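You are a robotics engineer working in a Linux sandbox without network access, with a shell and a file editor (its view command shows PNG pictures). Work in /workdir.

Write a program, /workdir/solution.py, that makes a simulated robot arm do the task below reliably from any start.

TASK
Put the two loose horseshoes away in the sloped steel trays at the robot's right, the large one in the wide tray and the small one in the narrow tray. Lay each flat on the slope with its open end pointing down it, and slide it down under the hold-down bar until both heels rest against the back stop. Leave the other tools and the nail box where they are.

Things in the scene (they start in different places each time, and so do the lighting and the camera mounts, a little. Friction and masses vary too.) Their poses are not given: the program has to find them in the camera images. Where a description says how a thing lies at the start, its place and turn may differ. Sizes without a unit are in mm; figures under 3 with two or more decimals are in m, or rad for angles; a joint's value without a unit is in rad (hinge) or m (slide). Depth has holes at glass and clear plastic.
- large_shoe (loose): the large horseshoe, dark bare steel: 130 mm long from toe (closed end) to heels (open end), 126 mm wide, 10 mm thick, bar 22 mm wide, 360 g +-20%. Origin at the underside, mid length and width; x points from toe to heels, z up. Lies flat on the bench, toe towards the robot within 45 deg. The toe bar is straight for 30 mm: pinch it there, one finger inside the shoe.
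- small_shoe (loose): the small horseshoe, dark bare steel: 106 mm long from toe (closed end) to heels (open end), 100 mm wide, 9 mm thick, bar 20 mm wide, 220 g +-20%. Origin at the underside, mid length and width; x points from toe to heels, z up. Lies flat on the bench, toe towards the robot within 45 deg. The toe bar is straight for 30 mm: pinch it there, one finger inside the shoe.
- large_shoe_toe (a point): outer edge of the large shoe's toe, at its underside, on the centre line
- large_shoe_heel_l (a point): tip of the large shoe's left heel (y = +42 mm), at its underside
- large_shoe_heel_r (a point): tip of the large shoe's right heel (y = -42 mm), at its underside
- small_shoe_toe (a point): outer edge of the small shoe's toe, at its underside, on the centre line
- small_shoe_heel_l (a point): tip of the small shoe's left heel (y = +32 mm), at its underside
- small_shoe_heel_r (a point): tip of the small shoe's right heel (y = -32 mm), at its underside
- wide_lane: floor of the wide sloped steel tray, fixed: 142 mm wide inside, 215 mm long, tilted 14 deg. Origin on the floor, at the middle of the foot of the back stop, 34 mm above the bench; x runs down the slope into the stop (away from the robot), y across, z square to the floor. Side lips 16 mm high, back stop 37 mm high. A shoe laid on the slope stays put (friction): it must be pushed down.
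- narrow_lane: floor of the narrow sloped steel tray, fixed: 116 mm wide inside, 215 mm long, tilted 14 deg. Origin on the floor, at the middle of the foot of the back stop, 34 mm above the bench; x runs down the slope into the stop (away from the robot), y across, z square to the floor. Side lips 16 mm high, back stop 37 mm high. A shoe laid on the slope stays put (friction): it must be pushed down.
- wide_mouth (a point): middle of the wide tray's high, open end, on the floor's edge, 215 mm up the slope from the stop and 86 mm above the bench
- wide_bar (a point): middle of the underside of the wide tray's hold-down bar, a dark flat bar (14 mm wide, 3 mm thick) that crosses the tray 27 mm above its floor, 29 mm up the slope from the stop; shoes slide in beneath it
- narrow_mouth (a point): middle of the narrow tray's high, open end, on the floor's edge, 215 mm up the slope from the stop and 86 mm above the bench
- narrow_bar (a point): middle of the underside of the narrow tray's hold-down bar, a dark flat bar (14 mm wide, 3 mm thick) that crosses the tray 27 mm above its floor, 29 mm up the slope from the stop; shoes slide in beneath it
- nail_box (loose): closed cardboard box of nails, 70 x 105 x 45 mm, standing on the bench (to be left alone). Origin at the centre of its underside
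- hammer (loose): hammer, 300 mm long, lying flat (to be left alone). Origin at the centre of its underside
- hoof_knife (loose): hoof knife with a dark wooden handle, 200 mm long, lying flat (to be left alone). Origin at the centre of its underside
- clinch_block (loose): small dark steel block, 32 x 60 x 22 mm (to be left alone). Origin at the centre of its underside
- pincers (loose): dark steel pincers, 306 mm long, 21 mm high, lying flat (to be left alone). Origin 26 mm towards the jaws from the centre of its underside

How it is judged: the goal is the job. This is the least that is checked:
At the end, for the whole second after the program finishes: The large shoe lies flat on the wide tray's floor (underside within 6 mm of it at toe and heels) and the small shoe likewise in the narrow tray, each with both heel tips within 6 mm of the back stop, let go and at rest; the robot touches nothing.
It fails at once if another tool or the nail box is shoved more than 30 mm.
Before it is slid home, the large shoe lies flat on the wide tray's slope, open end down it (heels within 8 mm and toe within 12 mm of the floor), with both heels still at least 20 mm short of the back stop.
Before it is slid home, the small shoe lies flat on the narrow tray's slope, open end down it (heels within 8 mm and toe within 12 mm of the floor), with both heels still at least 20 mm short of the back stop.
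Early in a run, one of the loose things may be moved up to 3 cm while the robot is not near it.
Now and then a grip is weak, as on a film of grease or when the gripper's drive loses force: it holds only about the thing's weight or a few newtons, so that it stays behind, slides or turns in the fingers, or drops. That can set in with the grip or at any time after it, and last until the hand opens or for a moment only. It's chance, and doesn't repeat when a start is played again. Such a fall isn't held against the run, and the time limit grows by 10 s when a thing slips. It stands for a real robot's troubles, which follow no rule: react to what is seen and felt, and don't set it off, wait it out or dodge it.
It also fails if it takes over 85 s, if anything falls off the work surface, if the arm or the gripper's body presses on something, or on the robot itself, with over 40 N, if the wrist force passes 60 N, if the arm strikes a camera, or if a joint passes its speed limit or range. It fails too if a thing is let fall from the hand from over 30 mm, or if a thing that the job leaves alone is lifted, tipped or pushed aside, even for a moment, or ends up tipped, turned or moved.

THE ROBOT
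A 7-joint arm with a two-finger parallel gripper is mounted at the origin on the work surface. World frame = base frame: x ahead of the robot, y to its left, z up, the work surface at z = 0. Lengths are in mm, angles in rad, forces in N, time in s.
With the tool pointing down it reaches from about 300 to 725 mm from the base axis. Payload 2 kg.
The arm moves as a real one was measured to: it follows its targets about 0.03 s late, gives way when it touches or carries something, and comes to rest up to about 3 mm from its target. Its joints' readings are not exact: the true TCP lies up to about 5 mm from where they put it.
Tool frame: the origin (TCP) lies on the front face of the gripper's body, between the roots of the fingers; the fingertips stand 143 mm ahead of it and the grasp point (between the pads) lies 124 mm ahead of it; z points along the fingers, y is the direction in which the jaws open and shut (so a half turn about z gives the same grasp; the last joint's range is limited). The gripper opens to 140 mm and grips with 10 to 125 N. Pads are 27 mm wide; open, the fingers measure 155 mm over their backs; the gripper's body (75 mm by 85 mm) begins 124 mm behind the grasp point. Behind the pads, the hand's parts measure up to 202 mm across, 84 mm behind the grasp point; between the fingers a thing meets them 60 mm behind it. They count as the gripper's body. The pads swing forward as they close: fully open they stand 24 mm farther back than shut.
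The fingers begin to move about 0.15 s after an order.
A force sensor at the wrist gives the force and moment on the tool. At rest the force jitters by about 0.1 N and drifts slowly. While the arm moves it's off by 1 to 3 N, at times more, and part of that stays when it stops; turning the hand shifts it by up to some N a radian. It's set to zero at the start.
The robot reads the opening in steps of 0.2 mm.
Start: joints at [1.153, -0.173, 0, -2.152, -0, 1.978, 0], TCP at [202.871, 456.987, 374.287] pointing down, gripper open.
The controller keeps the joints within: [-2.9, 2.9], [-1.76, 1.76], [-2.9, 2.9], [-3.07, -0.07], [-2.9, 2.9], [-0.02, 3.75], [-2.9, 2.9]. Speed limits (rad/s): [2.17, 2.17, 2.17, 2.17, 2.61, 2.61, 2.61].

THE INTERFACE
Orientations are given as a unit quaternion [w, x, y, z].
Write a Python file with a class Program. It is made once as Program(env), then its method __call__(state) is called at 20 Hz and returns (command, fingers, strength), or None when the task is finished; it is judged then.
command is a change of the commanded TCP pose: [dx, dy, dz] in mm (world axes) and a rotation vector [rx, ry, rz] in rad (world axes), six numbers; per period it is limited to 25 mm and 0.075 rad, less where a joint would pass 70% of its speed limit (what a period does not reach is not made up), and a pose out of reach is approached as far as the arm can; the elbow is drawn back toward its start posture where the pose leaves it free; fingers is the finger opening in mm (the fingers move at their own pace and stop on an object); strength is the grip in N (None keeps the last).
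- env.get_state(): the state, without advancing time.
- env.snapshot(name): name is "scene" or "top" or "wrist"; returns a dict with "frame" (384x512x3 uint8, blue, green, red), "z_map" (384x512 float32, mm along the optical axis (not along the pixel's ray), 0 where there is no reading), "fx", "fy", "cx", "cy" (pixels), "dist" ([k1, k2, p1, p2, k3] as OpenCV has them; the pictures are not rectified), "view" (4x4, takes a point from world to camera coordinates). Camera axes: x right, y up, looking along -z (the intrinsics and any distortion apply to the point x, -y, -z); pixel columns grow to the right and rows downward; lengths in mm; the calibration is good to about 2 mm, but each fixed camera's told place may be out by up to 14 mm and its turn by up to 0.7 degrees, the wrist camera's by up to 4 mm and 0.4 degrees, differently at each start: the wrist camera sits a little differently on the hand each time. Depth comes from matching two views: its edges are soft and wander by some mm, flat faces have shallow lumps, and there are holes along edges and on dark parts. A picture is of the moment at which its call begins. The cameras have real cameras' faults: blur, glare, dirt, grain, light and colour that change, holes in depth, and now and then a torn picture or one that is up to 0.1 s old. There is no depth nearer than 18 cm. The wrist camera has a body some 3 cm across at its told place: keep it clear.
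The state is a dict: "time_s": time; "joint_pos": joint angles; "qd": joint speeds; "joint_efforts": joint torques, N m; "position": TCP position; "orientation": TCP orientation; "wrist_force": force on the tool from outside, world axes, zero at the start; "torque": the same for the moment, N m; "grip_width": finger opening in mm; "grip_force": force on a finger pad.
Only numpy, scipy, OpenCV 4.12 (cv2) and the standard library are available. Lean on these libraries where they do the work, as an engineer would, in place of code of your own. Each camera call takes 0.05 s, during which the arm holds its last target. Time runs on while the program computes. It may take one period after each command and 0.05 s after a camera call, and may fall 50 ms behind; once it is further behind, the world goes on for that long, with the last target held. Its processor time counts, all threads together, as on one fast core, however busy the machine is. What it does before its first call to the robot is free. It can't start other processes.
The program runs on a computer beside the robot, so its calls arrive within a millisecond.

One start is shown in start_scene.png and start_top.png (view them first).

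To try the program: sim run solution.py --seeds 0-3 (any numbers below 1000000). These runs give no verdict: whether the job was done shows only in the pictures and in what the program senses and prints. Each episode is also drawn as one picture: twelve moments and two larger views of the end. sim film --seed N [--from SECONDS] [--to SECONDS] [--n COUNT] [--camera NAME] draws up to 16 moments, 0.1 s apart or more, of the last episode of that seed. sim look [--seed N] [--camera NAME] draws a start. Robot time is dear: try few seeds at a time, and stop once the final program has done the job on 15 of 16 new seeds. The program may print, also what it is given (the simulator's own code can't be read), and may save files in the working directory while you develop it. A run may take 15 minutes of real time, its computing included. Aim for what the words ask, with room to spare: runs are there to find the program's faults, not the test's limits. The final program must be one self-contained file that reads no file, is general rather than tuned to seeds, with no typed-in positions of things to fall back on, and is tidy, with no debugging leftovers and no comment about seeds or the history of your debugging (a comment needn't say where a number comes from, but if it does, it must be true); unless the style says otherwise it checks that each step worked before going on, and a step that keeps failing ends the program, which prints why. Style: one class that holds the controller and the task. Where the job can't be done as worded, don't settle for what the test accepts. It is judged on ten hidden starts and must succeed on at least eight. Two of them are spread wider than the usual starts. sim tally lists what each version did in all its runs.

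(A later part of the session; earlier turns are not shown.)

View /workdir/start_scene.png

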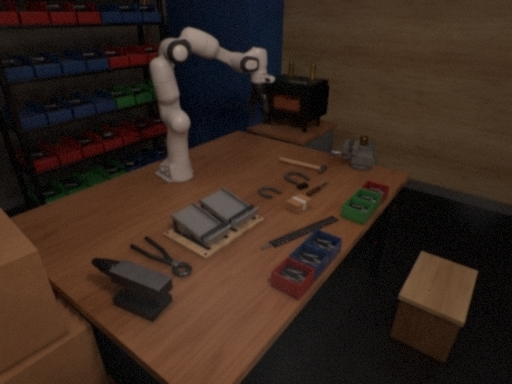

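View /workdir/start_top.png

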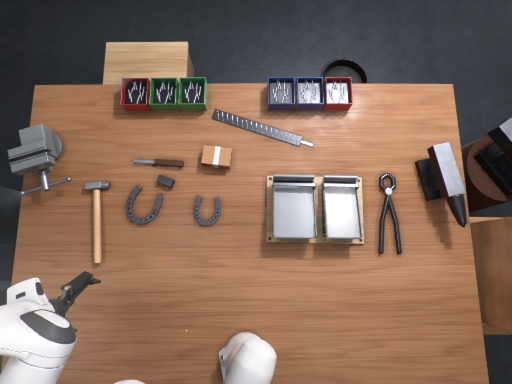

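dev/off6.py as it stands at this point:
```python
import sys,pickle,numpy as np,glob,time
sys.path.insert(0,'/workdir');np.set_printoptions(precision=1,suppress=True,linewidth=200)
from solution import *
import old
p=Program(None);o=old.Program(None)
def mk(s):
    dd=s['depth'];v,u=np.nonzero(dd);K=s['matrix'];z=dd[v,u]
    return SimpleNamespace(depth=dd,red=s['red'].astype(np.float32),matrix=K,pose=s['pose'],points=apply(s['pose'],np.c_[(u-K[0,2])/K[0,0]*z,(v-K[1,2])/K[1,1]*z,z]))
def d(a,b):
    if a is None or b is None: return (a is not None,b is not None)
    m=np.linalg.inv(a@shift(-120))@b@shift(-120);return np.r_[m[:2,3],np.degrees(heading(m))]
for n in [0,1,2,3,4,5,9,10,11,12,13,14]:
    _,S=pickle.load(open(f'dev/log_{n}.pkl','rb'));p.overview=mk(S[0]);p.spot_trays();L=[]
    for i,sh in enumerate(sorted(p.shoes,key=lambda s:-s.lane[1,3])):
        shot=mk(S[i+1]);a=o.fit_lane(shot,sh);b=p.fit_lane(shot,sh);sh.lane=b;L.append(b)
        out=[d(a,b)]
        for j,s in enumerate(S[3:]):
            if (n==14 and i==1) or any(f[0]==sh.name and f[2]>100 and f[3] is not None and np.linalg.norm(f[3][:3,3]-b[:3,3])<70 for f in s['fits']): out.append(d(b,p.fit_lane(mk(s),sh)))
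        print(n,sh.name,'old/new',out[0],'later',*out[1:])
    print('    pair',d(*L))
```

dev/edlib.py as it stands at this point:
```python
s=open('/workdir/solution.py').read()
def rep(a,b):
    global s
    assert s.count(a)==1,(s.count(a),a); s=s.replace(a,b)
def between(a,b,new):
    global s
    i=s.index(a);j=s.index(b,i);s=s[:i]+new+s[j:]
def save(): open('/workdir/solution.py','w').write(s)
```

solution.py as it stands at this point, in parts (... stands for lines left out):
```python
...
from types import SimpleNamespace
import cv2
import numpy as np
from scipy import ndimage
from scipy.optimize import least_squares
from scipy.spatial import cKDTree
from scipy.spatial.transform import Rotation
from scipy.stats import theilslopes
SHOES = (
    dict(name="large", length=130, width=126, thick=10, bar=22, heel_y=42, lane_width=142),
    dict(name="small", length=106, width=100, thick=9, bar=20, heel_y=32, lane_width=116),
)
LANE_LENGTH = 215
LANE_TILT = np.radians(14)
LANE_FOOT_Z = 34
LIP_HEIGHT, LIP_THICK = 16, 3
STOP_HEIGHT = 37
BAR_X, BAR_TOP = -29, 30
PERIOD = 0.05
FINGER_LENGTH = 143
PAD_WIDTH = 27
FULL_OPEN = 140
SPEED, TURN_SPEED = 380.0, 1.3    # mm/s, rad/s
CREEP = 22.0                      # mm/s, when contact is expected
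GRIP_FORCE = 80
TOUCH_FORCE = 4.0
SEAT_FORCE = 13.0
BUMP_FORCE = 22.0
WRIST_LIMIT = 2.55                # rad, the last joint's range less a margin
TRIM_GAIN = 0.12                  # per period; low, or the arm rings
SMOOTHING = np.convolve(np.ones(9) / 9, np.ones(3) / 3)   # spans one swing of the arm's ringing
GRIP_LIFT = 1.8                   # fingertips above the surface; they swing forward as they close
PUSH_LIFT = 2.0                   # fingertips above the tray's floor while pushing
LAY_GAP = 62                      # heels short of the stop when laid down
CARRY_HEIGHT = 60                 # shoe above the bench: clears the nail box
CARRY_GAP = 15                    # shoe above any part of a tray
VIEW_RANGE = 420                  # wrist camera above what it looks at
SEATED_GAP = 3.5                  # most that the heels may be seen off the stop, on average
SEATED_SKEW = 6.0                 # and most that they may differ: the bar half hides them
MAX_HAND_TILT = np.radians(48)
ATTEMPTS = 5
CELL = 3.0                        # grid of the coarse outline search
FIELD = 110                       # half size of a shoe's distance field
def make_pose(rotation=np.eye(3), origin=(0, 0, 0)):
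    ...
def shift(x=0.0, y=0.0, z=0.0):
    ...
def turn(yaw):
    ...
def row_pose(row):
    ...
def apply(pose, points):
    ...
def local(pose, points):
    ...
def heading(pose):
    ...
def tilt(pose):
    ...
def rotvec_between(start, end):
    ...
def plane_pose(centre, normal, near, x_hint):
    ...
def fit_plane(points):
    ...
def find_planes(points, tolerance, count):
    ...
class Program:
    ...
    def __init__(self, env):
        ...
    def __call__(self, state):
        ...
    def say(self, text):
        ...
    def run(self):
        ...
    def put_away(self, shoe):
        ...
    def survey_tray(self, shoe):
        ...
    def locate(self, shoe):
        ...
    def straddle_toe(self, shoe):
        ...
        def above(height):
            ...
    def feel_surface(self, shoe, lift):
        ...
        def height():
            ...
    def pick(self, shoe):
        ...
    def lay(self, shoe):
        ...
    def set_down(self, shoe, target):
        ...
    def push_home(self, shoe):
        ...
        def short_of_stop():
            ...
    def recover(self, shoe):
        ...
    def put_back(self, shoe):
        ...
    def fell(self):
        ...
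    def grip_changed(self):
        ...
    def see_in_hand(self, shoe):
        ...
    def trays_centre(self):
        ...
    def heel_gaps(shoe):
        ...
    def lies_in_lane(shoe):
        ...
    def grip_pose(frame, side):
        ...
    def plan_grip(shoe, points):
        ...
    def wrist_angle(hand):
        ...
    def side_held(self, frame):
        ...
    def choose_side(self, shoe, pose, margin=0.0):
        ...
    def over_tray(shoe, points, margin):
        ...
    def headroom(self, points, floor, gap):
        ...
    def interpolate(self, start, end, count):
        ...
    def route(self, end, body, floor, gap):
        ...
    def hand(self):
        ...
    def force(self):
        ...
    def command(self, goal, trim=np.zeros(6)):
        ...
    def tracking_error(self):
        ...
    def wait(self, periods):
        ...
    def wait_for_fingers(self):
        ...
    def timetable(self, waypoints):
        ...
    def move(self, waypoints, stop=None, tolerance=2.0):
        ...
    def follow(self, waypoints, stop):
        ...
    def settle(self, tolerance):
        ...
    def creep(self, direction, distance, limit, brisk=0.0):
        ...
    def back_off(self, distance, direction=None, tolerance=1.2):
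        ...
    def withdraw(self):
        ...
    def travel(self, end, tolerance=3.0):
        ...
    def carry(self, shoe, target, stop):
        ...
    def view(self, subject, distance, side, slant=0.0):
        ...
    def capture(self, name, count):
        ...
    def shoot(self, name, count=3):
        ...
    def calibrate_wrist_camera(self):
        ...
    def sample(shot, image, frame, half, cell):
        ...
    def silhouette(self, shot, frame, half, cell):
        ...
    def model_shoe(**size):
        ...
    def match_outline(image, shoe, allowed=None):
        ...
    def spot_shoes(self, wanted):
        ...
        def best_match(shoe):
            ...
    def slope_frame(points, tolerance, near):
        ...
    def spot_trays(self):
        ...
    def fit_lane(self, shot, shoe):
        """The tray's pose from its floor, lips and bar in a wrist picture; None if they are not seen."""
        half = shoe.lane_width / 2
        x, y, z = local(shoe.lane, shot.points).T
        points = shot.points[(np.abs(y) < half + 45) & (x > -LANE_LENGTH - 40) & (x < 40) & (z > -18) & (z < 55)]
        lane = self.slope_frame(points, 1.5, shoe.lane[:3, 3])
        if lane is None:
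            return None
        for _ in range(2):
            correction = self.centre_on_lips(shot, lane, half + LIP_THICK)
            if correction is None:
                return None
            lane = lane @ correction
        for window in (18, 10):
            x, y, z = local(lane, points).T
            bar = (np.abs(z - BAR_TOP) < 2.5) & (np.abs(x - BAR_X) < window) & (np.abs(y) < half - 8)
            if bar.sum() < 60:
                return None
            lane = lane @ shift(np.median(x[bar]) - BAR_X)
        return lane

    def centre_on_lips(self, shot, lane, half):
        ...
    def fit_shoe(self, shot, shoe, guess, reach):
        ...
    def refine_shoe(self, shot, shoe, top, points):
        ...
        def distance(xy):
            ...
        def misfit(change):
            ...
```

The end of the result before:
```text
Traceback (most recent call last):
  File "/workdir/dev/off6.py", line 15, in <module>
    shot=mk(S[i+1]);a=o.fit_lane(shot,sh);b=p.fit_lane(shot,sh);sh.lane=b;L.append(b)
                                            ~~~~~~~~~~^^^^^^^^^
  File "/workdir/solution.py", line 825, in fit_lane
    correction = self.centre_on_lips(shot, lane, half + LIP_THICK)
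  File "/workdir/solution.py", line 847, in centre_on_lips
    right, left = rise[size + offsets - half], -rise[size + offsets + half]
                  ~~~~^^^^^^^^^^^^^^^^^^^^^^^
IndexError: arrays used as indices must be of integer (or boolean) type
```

```bash
cd /workdir; sed -i 's|half = shoe.lane_width / 2$|half = shoe.lane_width // 2|' solution.py; OMP_NUM_THREADS=1 python3 dev/off6.py; wc -l solution.py
```

```text
0 small old/new [ 0.  -0.1 -0.1] later [0.3 0.1 0.3]
0 large old/new [ 0.  -0.1  0. ] later [ 0.5 -0.1 -0.1]
    pair [   1.5 -169.8    1.6]
1 small old/new [-0. -0.  0.] later [ 0.4  0.1 -0.1]
1 large old/new [-0.  -0.1 -0. ] later [ 1.4 -0.1 -0.2]
    pair [   1.5 -170.7   -0.3]
2 small old/new [-0. -0.  0.] later [0.3 0.2 0.3]
2 large old/new [0.  0.2 0.1] later [ 0.2 -0.3  0.1]
    pair [   6.6 -170.3   -0.6]
3 small old/new [-0.  -0.   0.1] later [1.5 0.4 0.3]
3 large old/new [ 0.   0.1 -0.2] later [0.4 0.1 0.1]
    pair [   1.1 -169.6   -0.3]
4 small old/new [ 0.   0.1 -0. ] later [ 0.4 -0.1 -0.2]
4 large old/new [-0.   0.1 -0.2] later [ 0.4 -0.2  0.4] [ 0.5 -0.4  0.6] [ 0.4 -0.2  0.4]
    pair [   1.9 -168.5   -1.3]
5 large old/new [-0.   0.1  0.1] later
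5 small old/new [-0.   0.1 -0.1] later [0.2 0.1 0.1]
    pair [   3.9 -167.2    0.2]
9 small old/new [-0.   0.2 -0. ] later [ 0.5 -0.3 -0.2]
9 large old/new [-0.   0.1 -0.1] later [ 0.5 -0.2 -0.2]
    pair [   4.8 -168.9   -1.7]
10 large old/new [ 0.   0.2 -0. ] later [ 0.4 -0.1  0.2]
10 small old/new [ 0.   0.2 -0.1] later [-0.2 -0.3  0.1]
    pair [  10.4 -170.6    0.8]
11 small old/new [-0.   0.1  0.1] later [ 0.4  0.  -0.2]
11 large old/new [ 0.   0.2 -0. ] later [0.2 0.  0.1]
    pair [   4.9 -166.7   -1.1]
12 large old/new [ 0.  -0.1 -0.1] later [ 0.5 -0.2 -0.1]
12 small old/new [ 0.   0.1 -0.2] later [ 0.8 -0.2  0.1]
    pair [  -2.3 -168.9   -1.6]
13 large old/new [ 0.   0.1 -0.2] later [0.6 0.1 0.3]
13 small old/new [0.  0.1 0.2] later [ 0.6 -0.  -0.1]
    pair [   1.2 -166.6    1.2]
14 large old/new [0.  0.2 0.1] later
14 small old/new (False, True) later [-0.5 -0.4  0. ] [-0.8 -0.1  0.1]
    pair [  -4.3 -170.4   -1.7]
903 solution.py
```

```bash
cd /workdir; cat > dev/ed8.py <<'E'
from edlib import *
rep('''            if bar.sum() < 60:
                return None
''','''            if bar.sum() < 60:
                break                         # the floor's height has already placed the stop, less exactly
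''')
rep("from its floor, lips and bar in a wrist picture; None if they are not seen.","from its floor, lips and bar in a wrist picture; None if it is not seen.")
save()
E
python3 dev/ed8.py; sim run solution.py --seeds 100 | cut -c1-140; sim run solution.py --seeds 200-207 | tee dev/f2.txt | cut -c1-140
```

```text
seed 100: ran (48.69 s, 3.29 s of it while the program computed)
  peaks (forces smoothed over 0.04 s; joint_speed as a share of its limit): {'wrist_N': 15.21, 'joint_speed': 0.48}
  printed:
     19.8 s  small shoe lies on the slope, 63 mm short of the stop
     26.0 s  small shoe is home, heel gaps [0.4 0.8] mm
     41.7 s  large shoe lies on the slope, 62 mm short of the stop
     47.1 s  large shoe is home, heel gaps [0.4 3.5] mm
     47.1 s  both shoes are home
seed 100 drawn, picture: /workdir/pics/film_28_100.png
1 run
seed 200: ran (54.0 s, 4.05 s of it while the program computed)
  peaks (forces smoothed over 0.04 s; joint_speed as a share of its limit): {'wrist_N': 13.79, 'joint_speed': 0.53}
  printed:
     18.7 s  large shoe lies on the slope, 61 mm short of the stop
     24.1 s  large shoe is home, heel gaps [1.4 0.9] mm
     32.6 s  small shoe: bad grip (22.6 mm, 14 N)
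     46.1 s  small shoe lies on the slope, 63 mm short of the stop
     52.4 s  small shoe is home, heel gaps [1.  0.6] mm
     52.4 s  both shoes are home
seed 201: ran (45.58 s, 3.38 s of it while the program computed)
  peaks (forces smoothed over 0.04 s; joint_speed as a share of its limit): {'wrist_N': 13.65, 'joint_speed': 0.56}
  printed:
     18.0 s  small shoe lies on the slope, 63 mm short of the stop
     23.8 s  small shoe is home, heel gaps [1.4 2. ] mm
     37.4 s  large shoe lies on the slope, 63 mm short of the stop
     44.0 s  large shoe is home, heel gaps [0.9 0.9] mm
     44.0 s  both shoes are home
seed 202: ran (51.25 s, 3.75 s of it while the program computed)
  peaks (forces smoothed over 0.04 s; joint_speed as a share of its limit): {'wrist_N': 13.89, 'joint_speed': 0.52}
  printed:
     11.9 s  small shoe: bad grip (21.5 mm, 27 N)
     24.2 s  small shoe lies on the slope, 63 mm short of the stop
     29.6 s  small shoe is home, heel gaps [1.5 0.4] mm
     43.9 s  large shoe lies on the slope, 62 mm short of the stop
     49.7 s  large shoe is home, heel gaps [0.8 1.1] mm
     49.7 s  both shoes are home
seed 203: ran (56.15 s, 3.5 s of it while the program computed)
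  peaks (forces smoothed over 0.04 s; joint_speed as a share of its limit): {'wrist_N': 14.6, 'joint_speed': 0.5}
  printed:
     19.2 s  small shoe lies on the slope, 63 mm short of the stop
     25.8 s  small shoe is home, heel gaps [1.2 0.9] mm
     36.0 s  large shoe: it slipped on the way
     48.8 s  large shoe lies on the slope, 62 mm short of the stop
     54.6 s  large shoe is home, heel gaps [1.3 3. ] mm
     54.6 s  both shoes are home
seed 204: ran (46.29 s, 3.24 s of it while the program computed)
  peaks (forces smoothed over 0.04 s; joint_speed as a share of its limit): {'wrist_N': 14.73, 'joint_speed': 0.56}
  printed:
     17.9 s  small shoe lies on the slope, 63 mm short of the stop
     23.3 s  small shoe is home, heel gaps [0.3 0.5] mm
     39.0 s  large shoe lies on the slope, 61 mm short of the stop
     44.8 s  large shoe is home, heel gaps [0.6 1.1] mm
     44.8 s  both shoes are home
seed 205: ran (49.73 s, 3.43 s of it while the program computed)
  peaks (forces smoothed over 0.04 s; joint_speed as a share of its limit): {'wrist_N': 16.25, 'joint_speed': 0.54}
  printed:
     19.2 s  small shoe lies on the slope, 63 mm short of the stop
     25.3 s  small shoe is home, heel gaps [0.7 0.2] mm
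     41.4 s  large shoe lies on the slope, 62 mm short of the stop
     48.2 s  large shoe is home, heel gaps [1.2 1.1] mm
     48.2 s  both shoes are home
seed 206: ran (46.63 s, 3.12 s of it while the program computed)
  peaks (forces smoothed over 0.04 s; joint_speed as a share of its limit): {'wrist_N': 13.69, 'joint_speed': 0.54}
  printed:
     17.7 s  small shoe lies on the slope, 63 mm short of the stop
     23.3 s  small shoe is home, heel gaps [0.7 0.9] mm
     38.1 s  large shoe lies on the slope, 63 mm short of the stop
     45.1 s  large shoe is home, heel gaps [1.2 0.7] mm
     45.1 s  both shoes are home
seed 207: ran (51.47 s, 3.92 s of it while the program computed)
  peaks (forces smoothed over 0.04 s; joint_speed as a share of its limit): {'wrist_N': 14.62, 'joint_speed': 0.48}
  printed:
     17.7 s  large shoe lies on the slope, 62 mm short of the stop
     23.1 s  large shoe is home, heel gaps [1.4 1.7] mm
     31.9 s  small shoe: bad grip (23.4 mm, 6 N)
     44.2 s  small shoe lies on the slope, 62 mm short of the stop
     49.9 s  small shoe is home, heel gaps [0.4 0. ] mm
     49.9 s  both shoes are home
seed 200 drawn, picture: /workdir/pics/film_36_200.png
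seed 201 drawn, picture: /workdir/pics/film_36_201.png
seed 202 drawn, picture: /workdir/pics/film_36_202.png
seed 203 drawn, picture: /workdir/pics/film_36_203.png
seed 204 drawn, picture: /workdir/pics/film_36_204.png
seed 205 drawn, picture: /workdir/pics/film_36_205.png
seed 206 drawn, picture: /workdir/pics/film_36_206.png
seed 207 drawn, picture: /workdir/pics/film_36_207.png
8 run
```

```bash
cd /workdir; sim run solution.py --seeds 208-215 | tee dev/f3.txt | cut -c1-140
cat > dev/mont.py <<'E'
import cv2,glob,numpy as np,sys
T=[]
for s in range(int(sys.argv[1]),int(sys.argv[2])+1):
    im=cv2.imread(glob.glob(f'pics/film_*_{s}.png')[-1]);e=im[675:]
    a=cv2.resize(im[80:170,70:250],(450,225),interpolation=cv2.INTER_CUBIC);b=cv2.resize(im[530:620,970:1150],(450,225),interpolation=cv2.INTER_CUBIC)
    t=np.hstack([np.vstack([a,b]),e[:,110:480],e[:,660:1130]]);cv2.putText(t,str(s),(5,25),0,.9,(0,255,255),2);T.append(cv2.resize(t,None,fx=.75,fy=.75,interpolation=cv2.INTER_AREA))
cv2.imwrite(sys.argv[3],np.vstack([np.hstack(T[i:i+2]) for i in range(0,len(T),2)]))
E
python3 dev/mont.py 200 207 dev/m1.png; python3 dev/mont.py 208 215 dev/m2.png
```

View /workdir/dev/m1.png

View /workdir/dev/m2.png

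```text
seed 208: ran (48.82 s, 3.12 s of it while the program computed)
  peaks (forces smoothed over 0.04 s; joint_speed as a share of its limit): {'wrist_N': 13.73, 'joint_speed': 0.55}
  printed:
     19.5 s  small shoe lies on the slope, 63 mm short of the stop
     25.4 s  small shoe is home, heel gaps [0.8 1.2] mm
     41.2 s  large shoe lies on the slope, 62 mm short of the stop
     47.3 s  large shoe is home, heel gaps [1.  1.1] mm
     47.3 s  both shoes are home
seed 209: ran (45.86 s, 3.41 s of it while the program computed)
  peaks (forces smoothed over 0.04 s; joint_speed as a share of its limit): {'wrist_N': 14.35, 'joint_speed': 0.49}
  printed:
     18.5 s  large shoe lies on the slope, 60 mm short of the stop
     24.0 s  large shoe is home, heel gaps [1.3 1.6] mm
     38.9 s  small shoe lies on the slope, 63 mm short of the stop
     44.3 s  small shoe is home, heel gaps [0.9 0.6] mm
     44.3 s  both shoes are home
seed 210: ran (47.11 s, 2.91 s of it while the program computed)
  peaks (forces smoothed over 0.04 s; joint_speed as a share of its limit): {'wrist_N': 13.14, 'joint_speed': 0.48}
  printed:
     18.5 s  small shoe lies on the slope, 63 mm short of the stop
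     24.3 s  small shoe is home, heel gaps [1.3 0.6] mm
     39.5 s  large shoe lies on the slope, 62 mm short of the stop
     45.6 s  large shoe is home, heel gaps [1.1 1.4] mm
     45.6 s  both shoes are home
seed 211: ran (46.68 s, 3.23 s of it while the program computed)
  peaks (forces smoothed over 0.04 s; joint_speed as a share of its limit): {'wrist_N': 13.93, 'joint_speed': 0.54}
  printed:
     17.8 s  large shoe lies on the slope, 61 mm short of the stop
     23.5 s  large shoe is home, heel gaps [0.6 2.8] mm
     38.4 s  small shoe lies on the slope, 62 mm short of the stop
     45.0 s  small shoe is home, heel gaps [0.5 0.9] mm
     45.0 s  both shoes are home
seed 212: ran (46.03 s, 3.28 s of it while the program computed)
  peaks (forces smoothed over 0.04 s; joint_speed as a share of its limit): {'wrist_N': 13.66, 'joint_speed': 0.51}
  printed:
     17.3 s  small shoe lies on the slope, 62 mm short of the stop
     23.0 s  small shoe is home, heel gaps [0.7 1. ] mm
     38.3 s  large shoe lies on the slope, 60 mm short of the stop
     44.5 s  large shoe is home, heel gaps [1.  0.5] mm
     44.5 s  both shoes are home
seed 213: ran (46.84 s, 3.29 s of it while the program computed)
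  peaks (forces smoothed over 0.04 s; joint_speed as a share of its limit): {'wrist_N': 15.45, 'joint_speed': 0.5}
  printed:
     17.8 s  small shoe lies on the slope, 62 mm short of the stop
     24.1 s  small shoe is home, heel gaps [1.1 0.7] mm
     39.3 s  large shoe lies on the slope, 61 mm short of the stop
     45.3 s  large shoe is home, heel gaps [0.9 2.2] mm
     45.3 s  both shoes are home
seed 214: ran (48.91 s, 3.16 s of it while the program computed)
  peaks (forces smoothed over 0.04 s; joint_speed as a share of its limit): {'wrist_N': 13.26, 'joint_speed': 0.54}
  printed:
     20.6 s  large shoe lies on the slope, 62 mm short of the stop
     27.2 s  large shoe is home, heel gaps [1.1 0.9] mm
     41.8 s  small shoe lies on the slope, 63 mm short of the stop
     47.4 s  small shoe is home, heel gaps [1.1 1.8] mm
     47.4 s  both shoes are home
seed 215: ran (51.51 s, 3.61 s of it while the program computed)
  peaks (forces smoothed over 0.04 s; joint_speed as a share of its limit): {'wrist_N': 14.03, 'joint_speed': 0.51}
  printed:
     17.6 s  large shoe lies on the slope, 62 mm short of the stop
     23.3 s  large shoe is home, heel gaps [1.  2.4] mm
     31.0 s  small shoe: bad grip (22.6 mm, 15 N)
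     43.4 s  small shoe lies on the slope, 63 mm short of the stop
     50.0 s  small shoe is home, heel gaps [ 0.5 -0.2] mm
     50.0 s  both shoes are home
seed 208 drawn, picture: /workdir/pics/film_44_208.png
seed 209 drawn, picture: /workdir/pics/film_44_209.png
seed 210 drawn, picture: /workdir/pics/film_44_210.png
seed 211 drawn, picture: /workdir/pics/film_44_211.png
seed 212 drawn, picture: /workdir/pics/film_44_212.png
seed 213 drawn, picture: /workdir/pics/film_44_213.png
seed 214 drawn, picture: /workdir/pics/film_44_214.png
seed 215 drawn, picture: /workdir/pics/film_44_215.png
8 run
```

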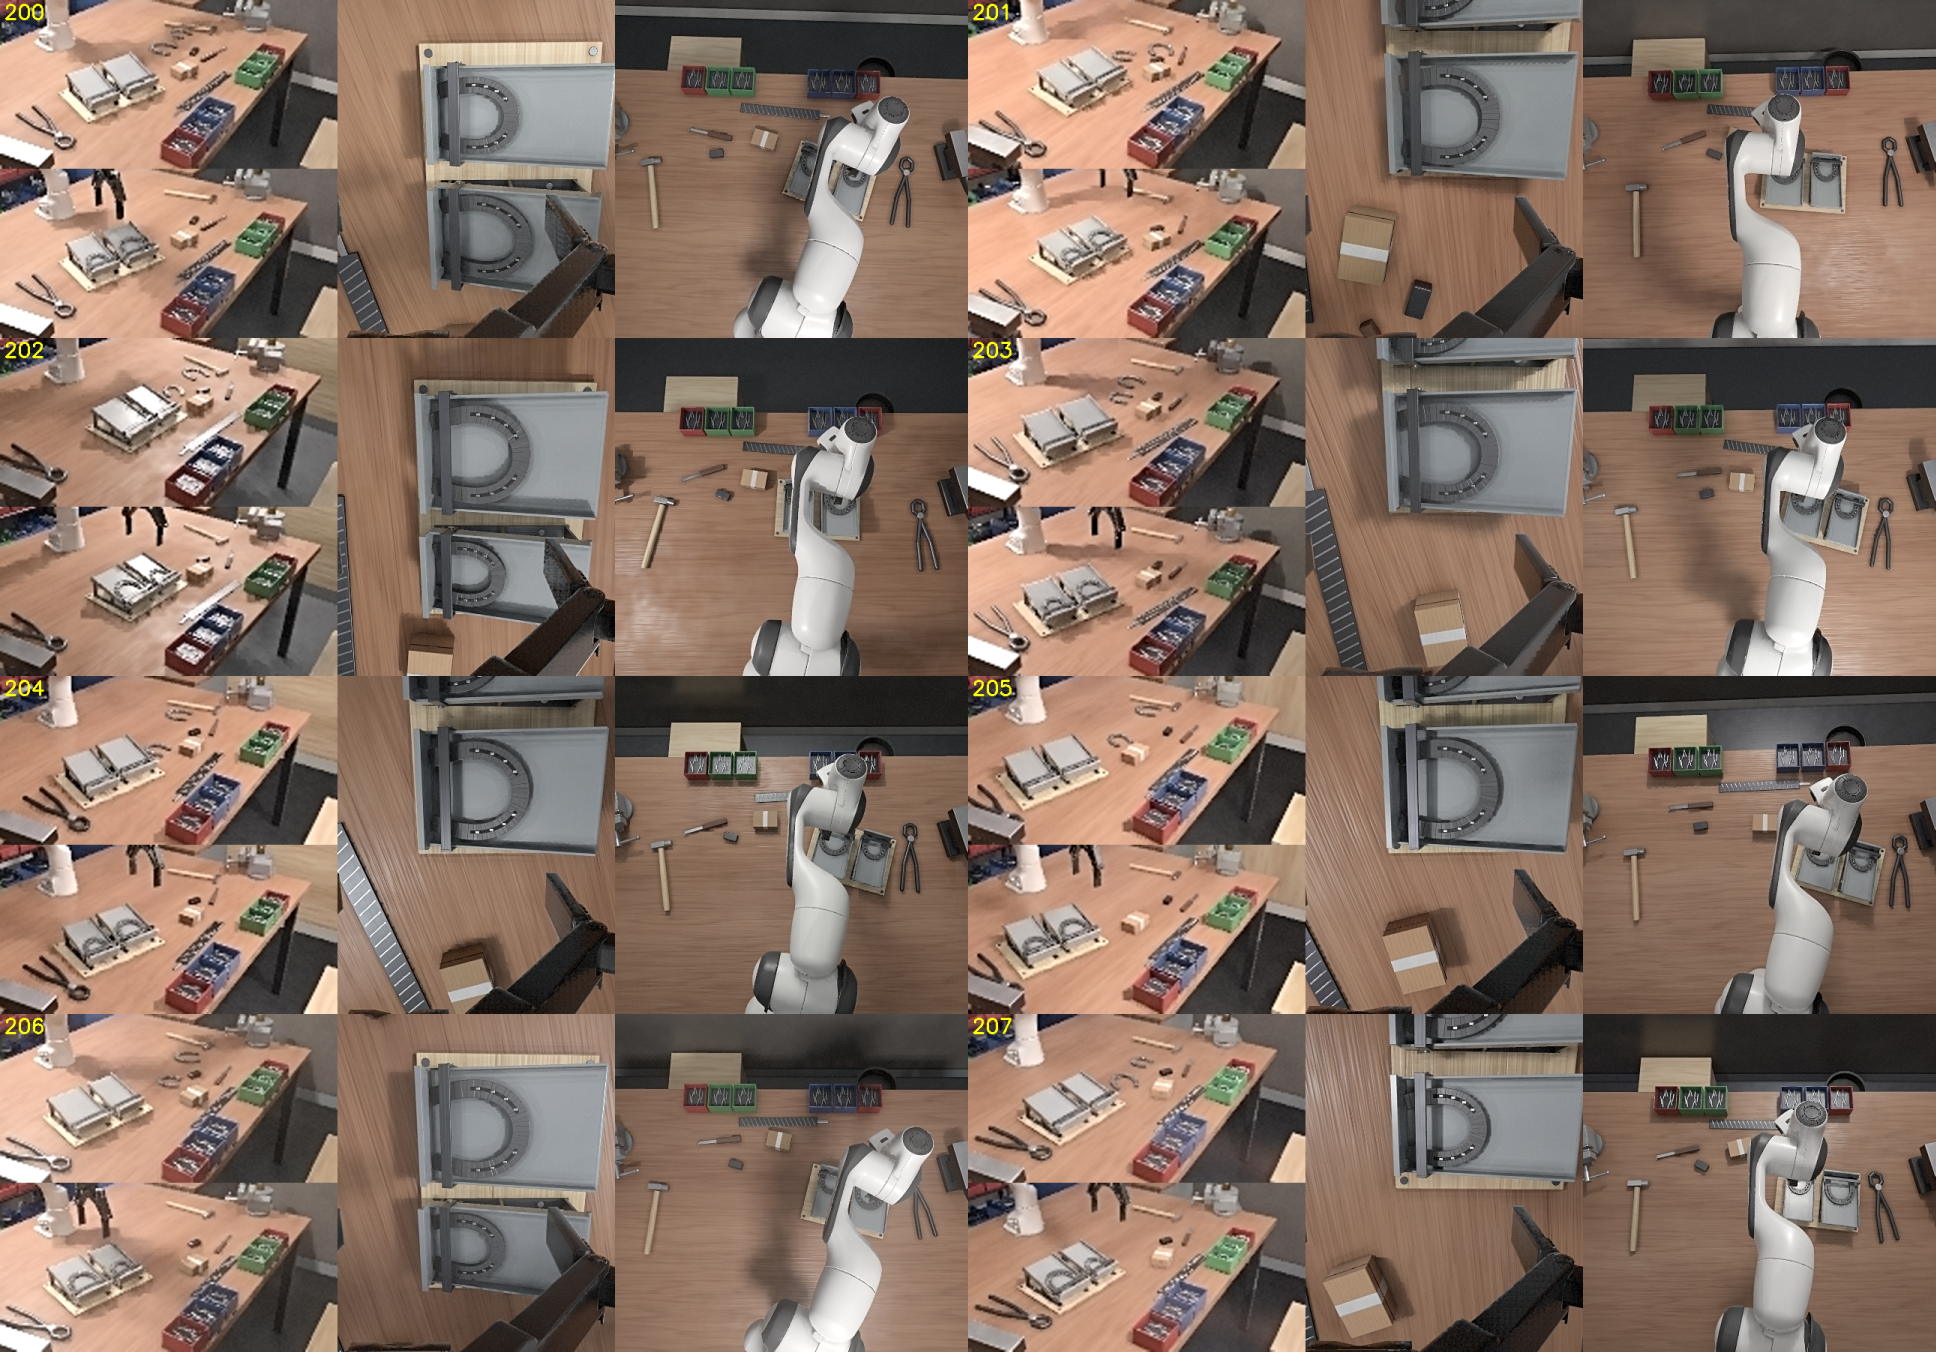

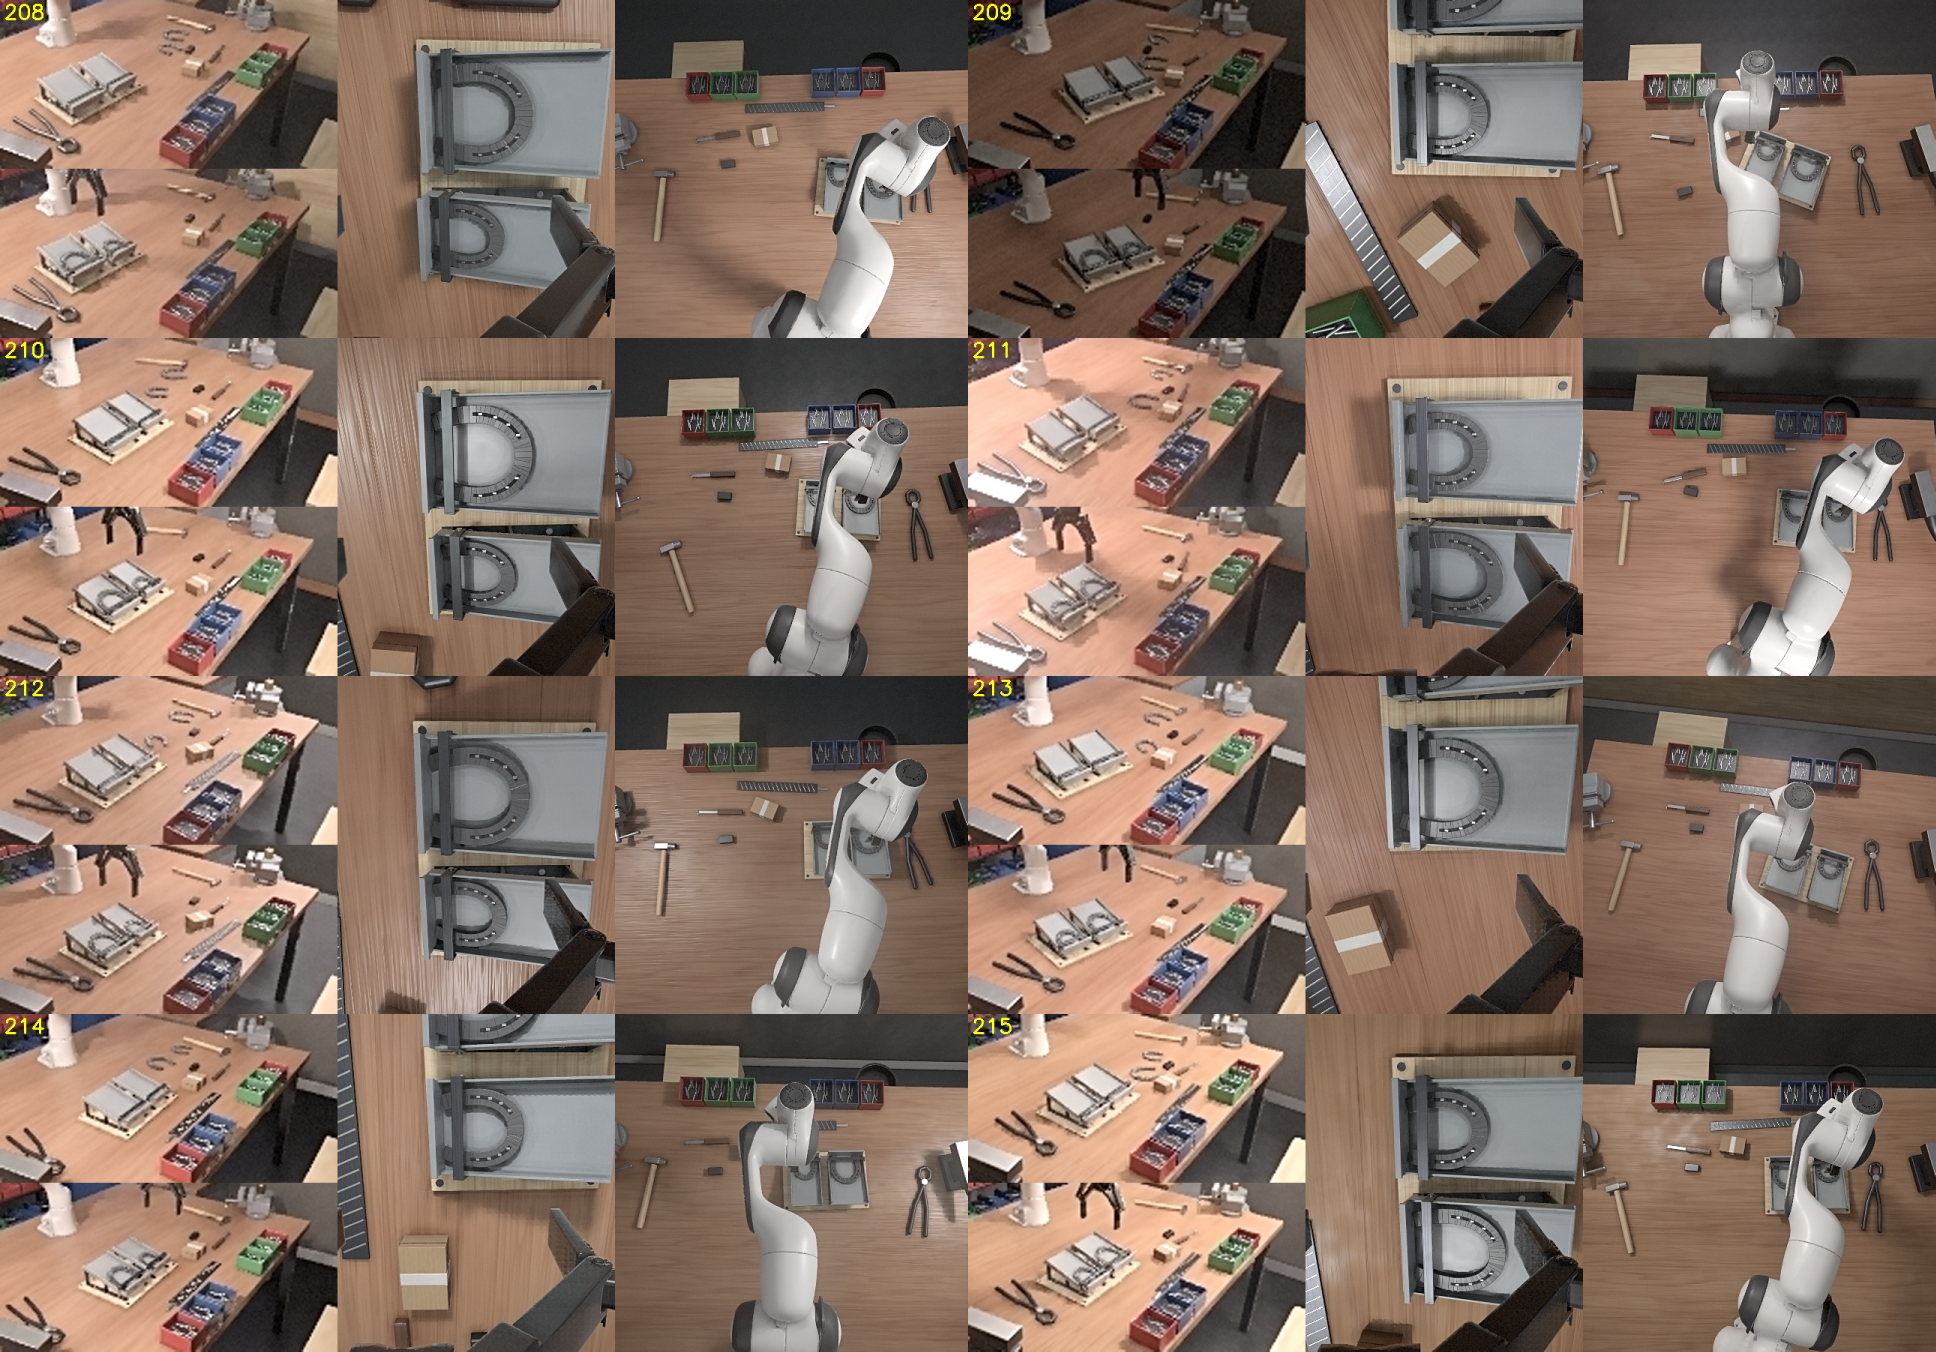

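```bash
cd /workdir; sim film --seed 203 --from 34.4 --to 40.4 --n 16 --camera wrist; sim tally | tail -30; grep -n -i -e seed -e debug -e 'open(' -e pickle solution.py; cp $(ls -t pics/part_*_203.png | head -1) dev/o.png
```

View /workdir/dev/o.png

```text
picture: /workdir/pics/part_1_203.png
versions 1-1: 1 runs
version 2, dev/trial.py: 1 runs, on seeds 0; peak wrist force 16 N, highest fall 0 mm, largest shift of a thing to be left alone 0 mm
version 3, dev/trial.py: 3 runs, on seeds 1-3; peak wrist force 12 N, highest fall 0 mm, largest shift of a thing to be left alone 0 mm
version 4, dev/trial.py: 1 runs, on seeds 4; peak wrist force 12 N, highest fall 58 mm, largest shift of a thing to be left alone 0 mm
version 5, dev/trial.py: 1 runs, on seeds 5; peak wrist force 12 N, highest fall 14 mm, largest shift of a thing to be left alone 0 mm
version 6, dev/trial.py: 1 runs, on seeds 5; peak wrist force 14 N, highest fall 10 mm, largest shift of a thing to be left alone 0 mm
version 7, dev/trial.py: 1 runs, on seeds 1; peak wrist force 15 N, highest fall 8 mm, largest shift of a thing to be left alone 0 mm
version 8, dev/trial.py: 1 runs, on seeds 5; peak wrist force 14 N, highest fall 14 mm, largest shift of a thing to be left alone 0 mm
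version 9, dev/trial.py: 6 runs, on seeds 10-15; peak wrist force 15 N, highest fall 0 mm, largest shift of a thing to be left alone 0 mm
version 10, dev/captop.py: 1 runs, on seeds 10; peak wrist force 0 N, highest fall 0 mm, largest shift of a thing to be left alone 0 mm
version 11, solution.py: 9 runs, on seeds 10,100-107; peak wrist force 16 N, highest fall 0 mm, largest shift of a thing to be left alone 0 mm
version 12, dev/trial.py: 1 runs, on seeds 100; peak wrist force 2 N, highest fall 0 mm, largest shift of a thing to be left alone 0 mm
version 13, solution.py as it stands: 17 runs, on seeds 100,200-215; peak wrist force 16 N, highest fall 0 mm, largest shift of a thing to be left alone 0 mm
```

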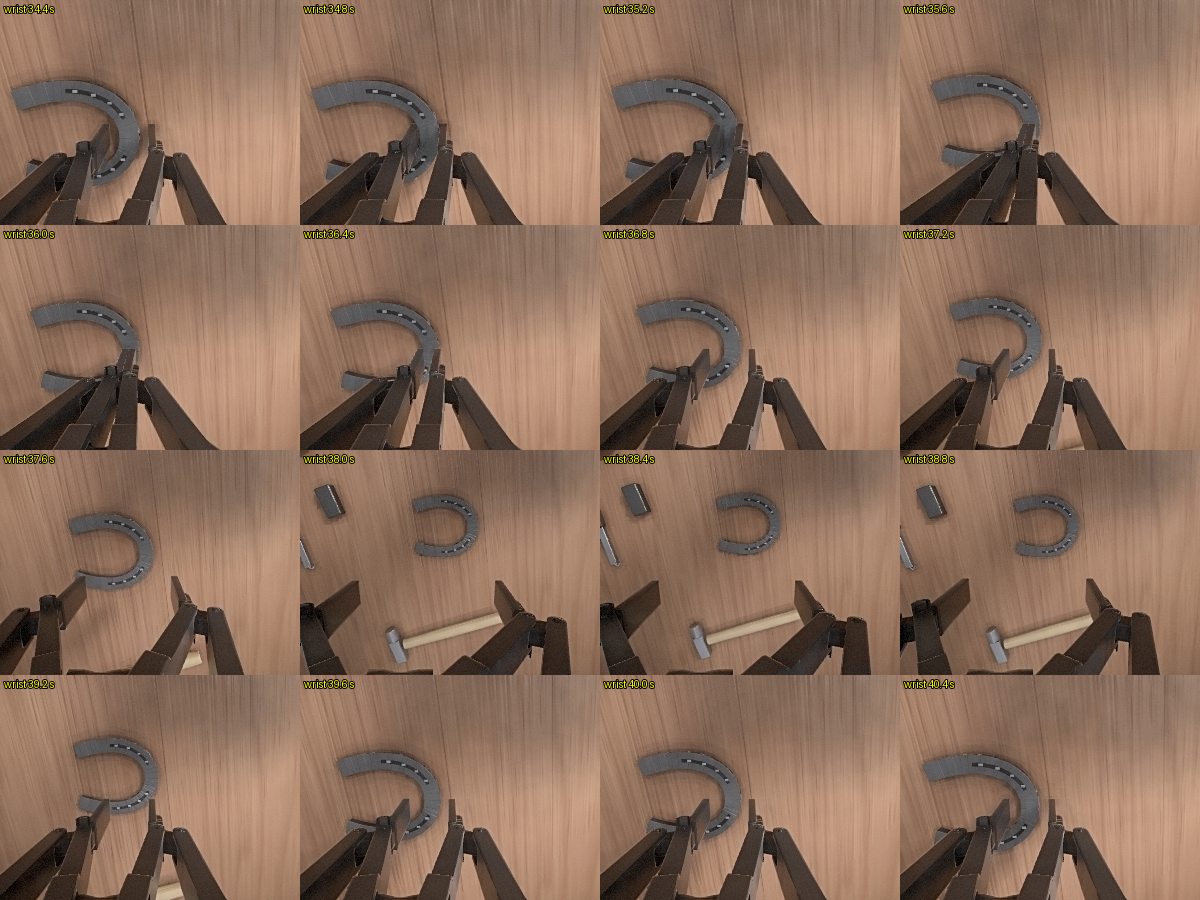

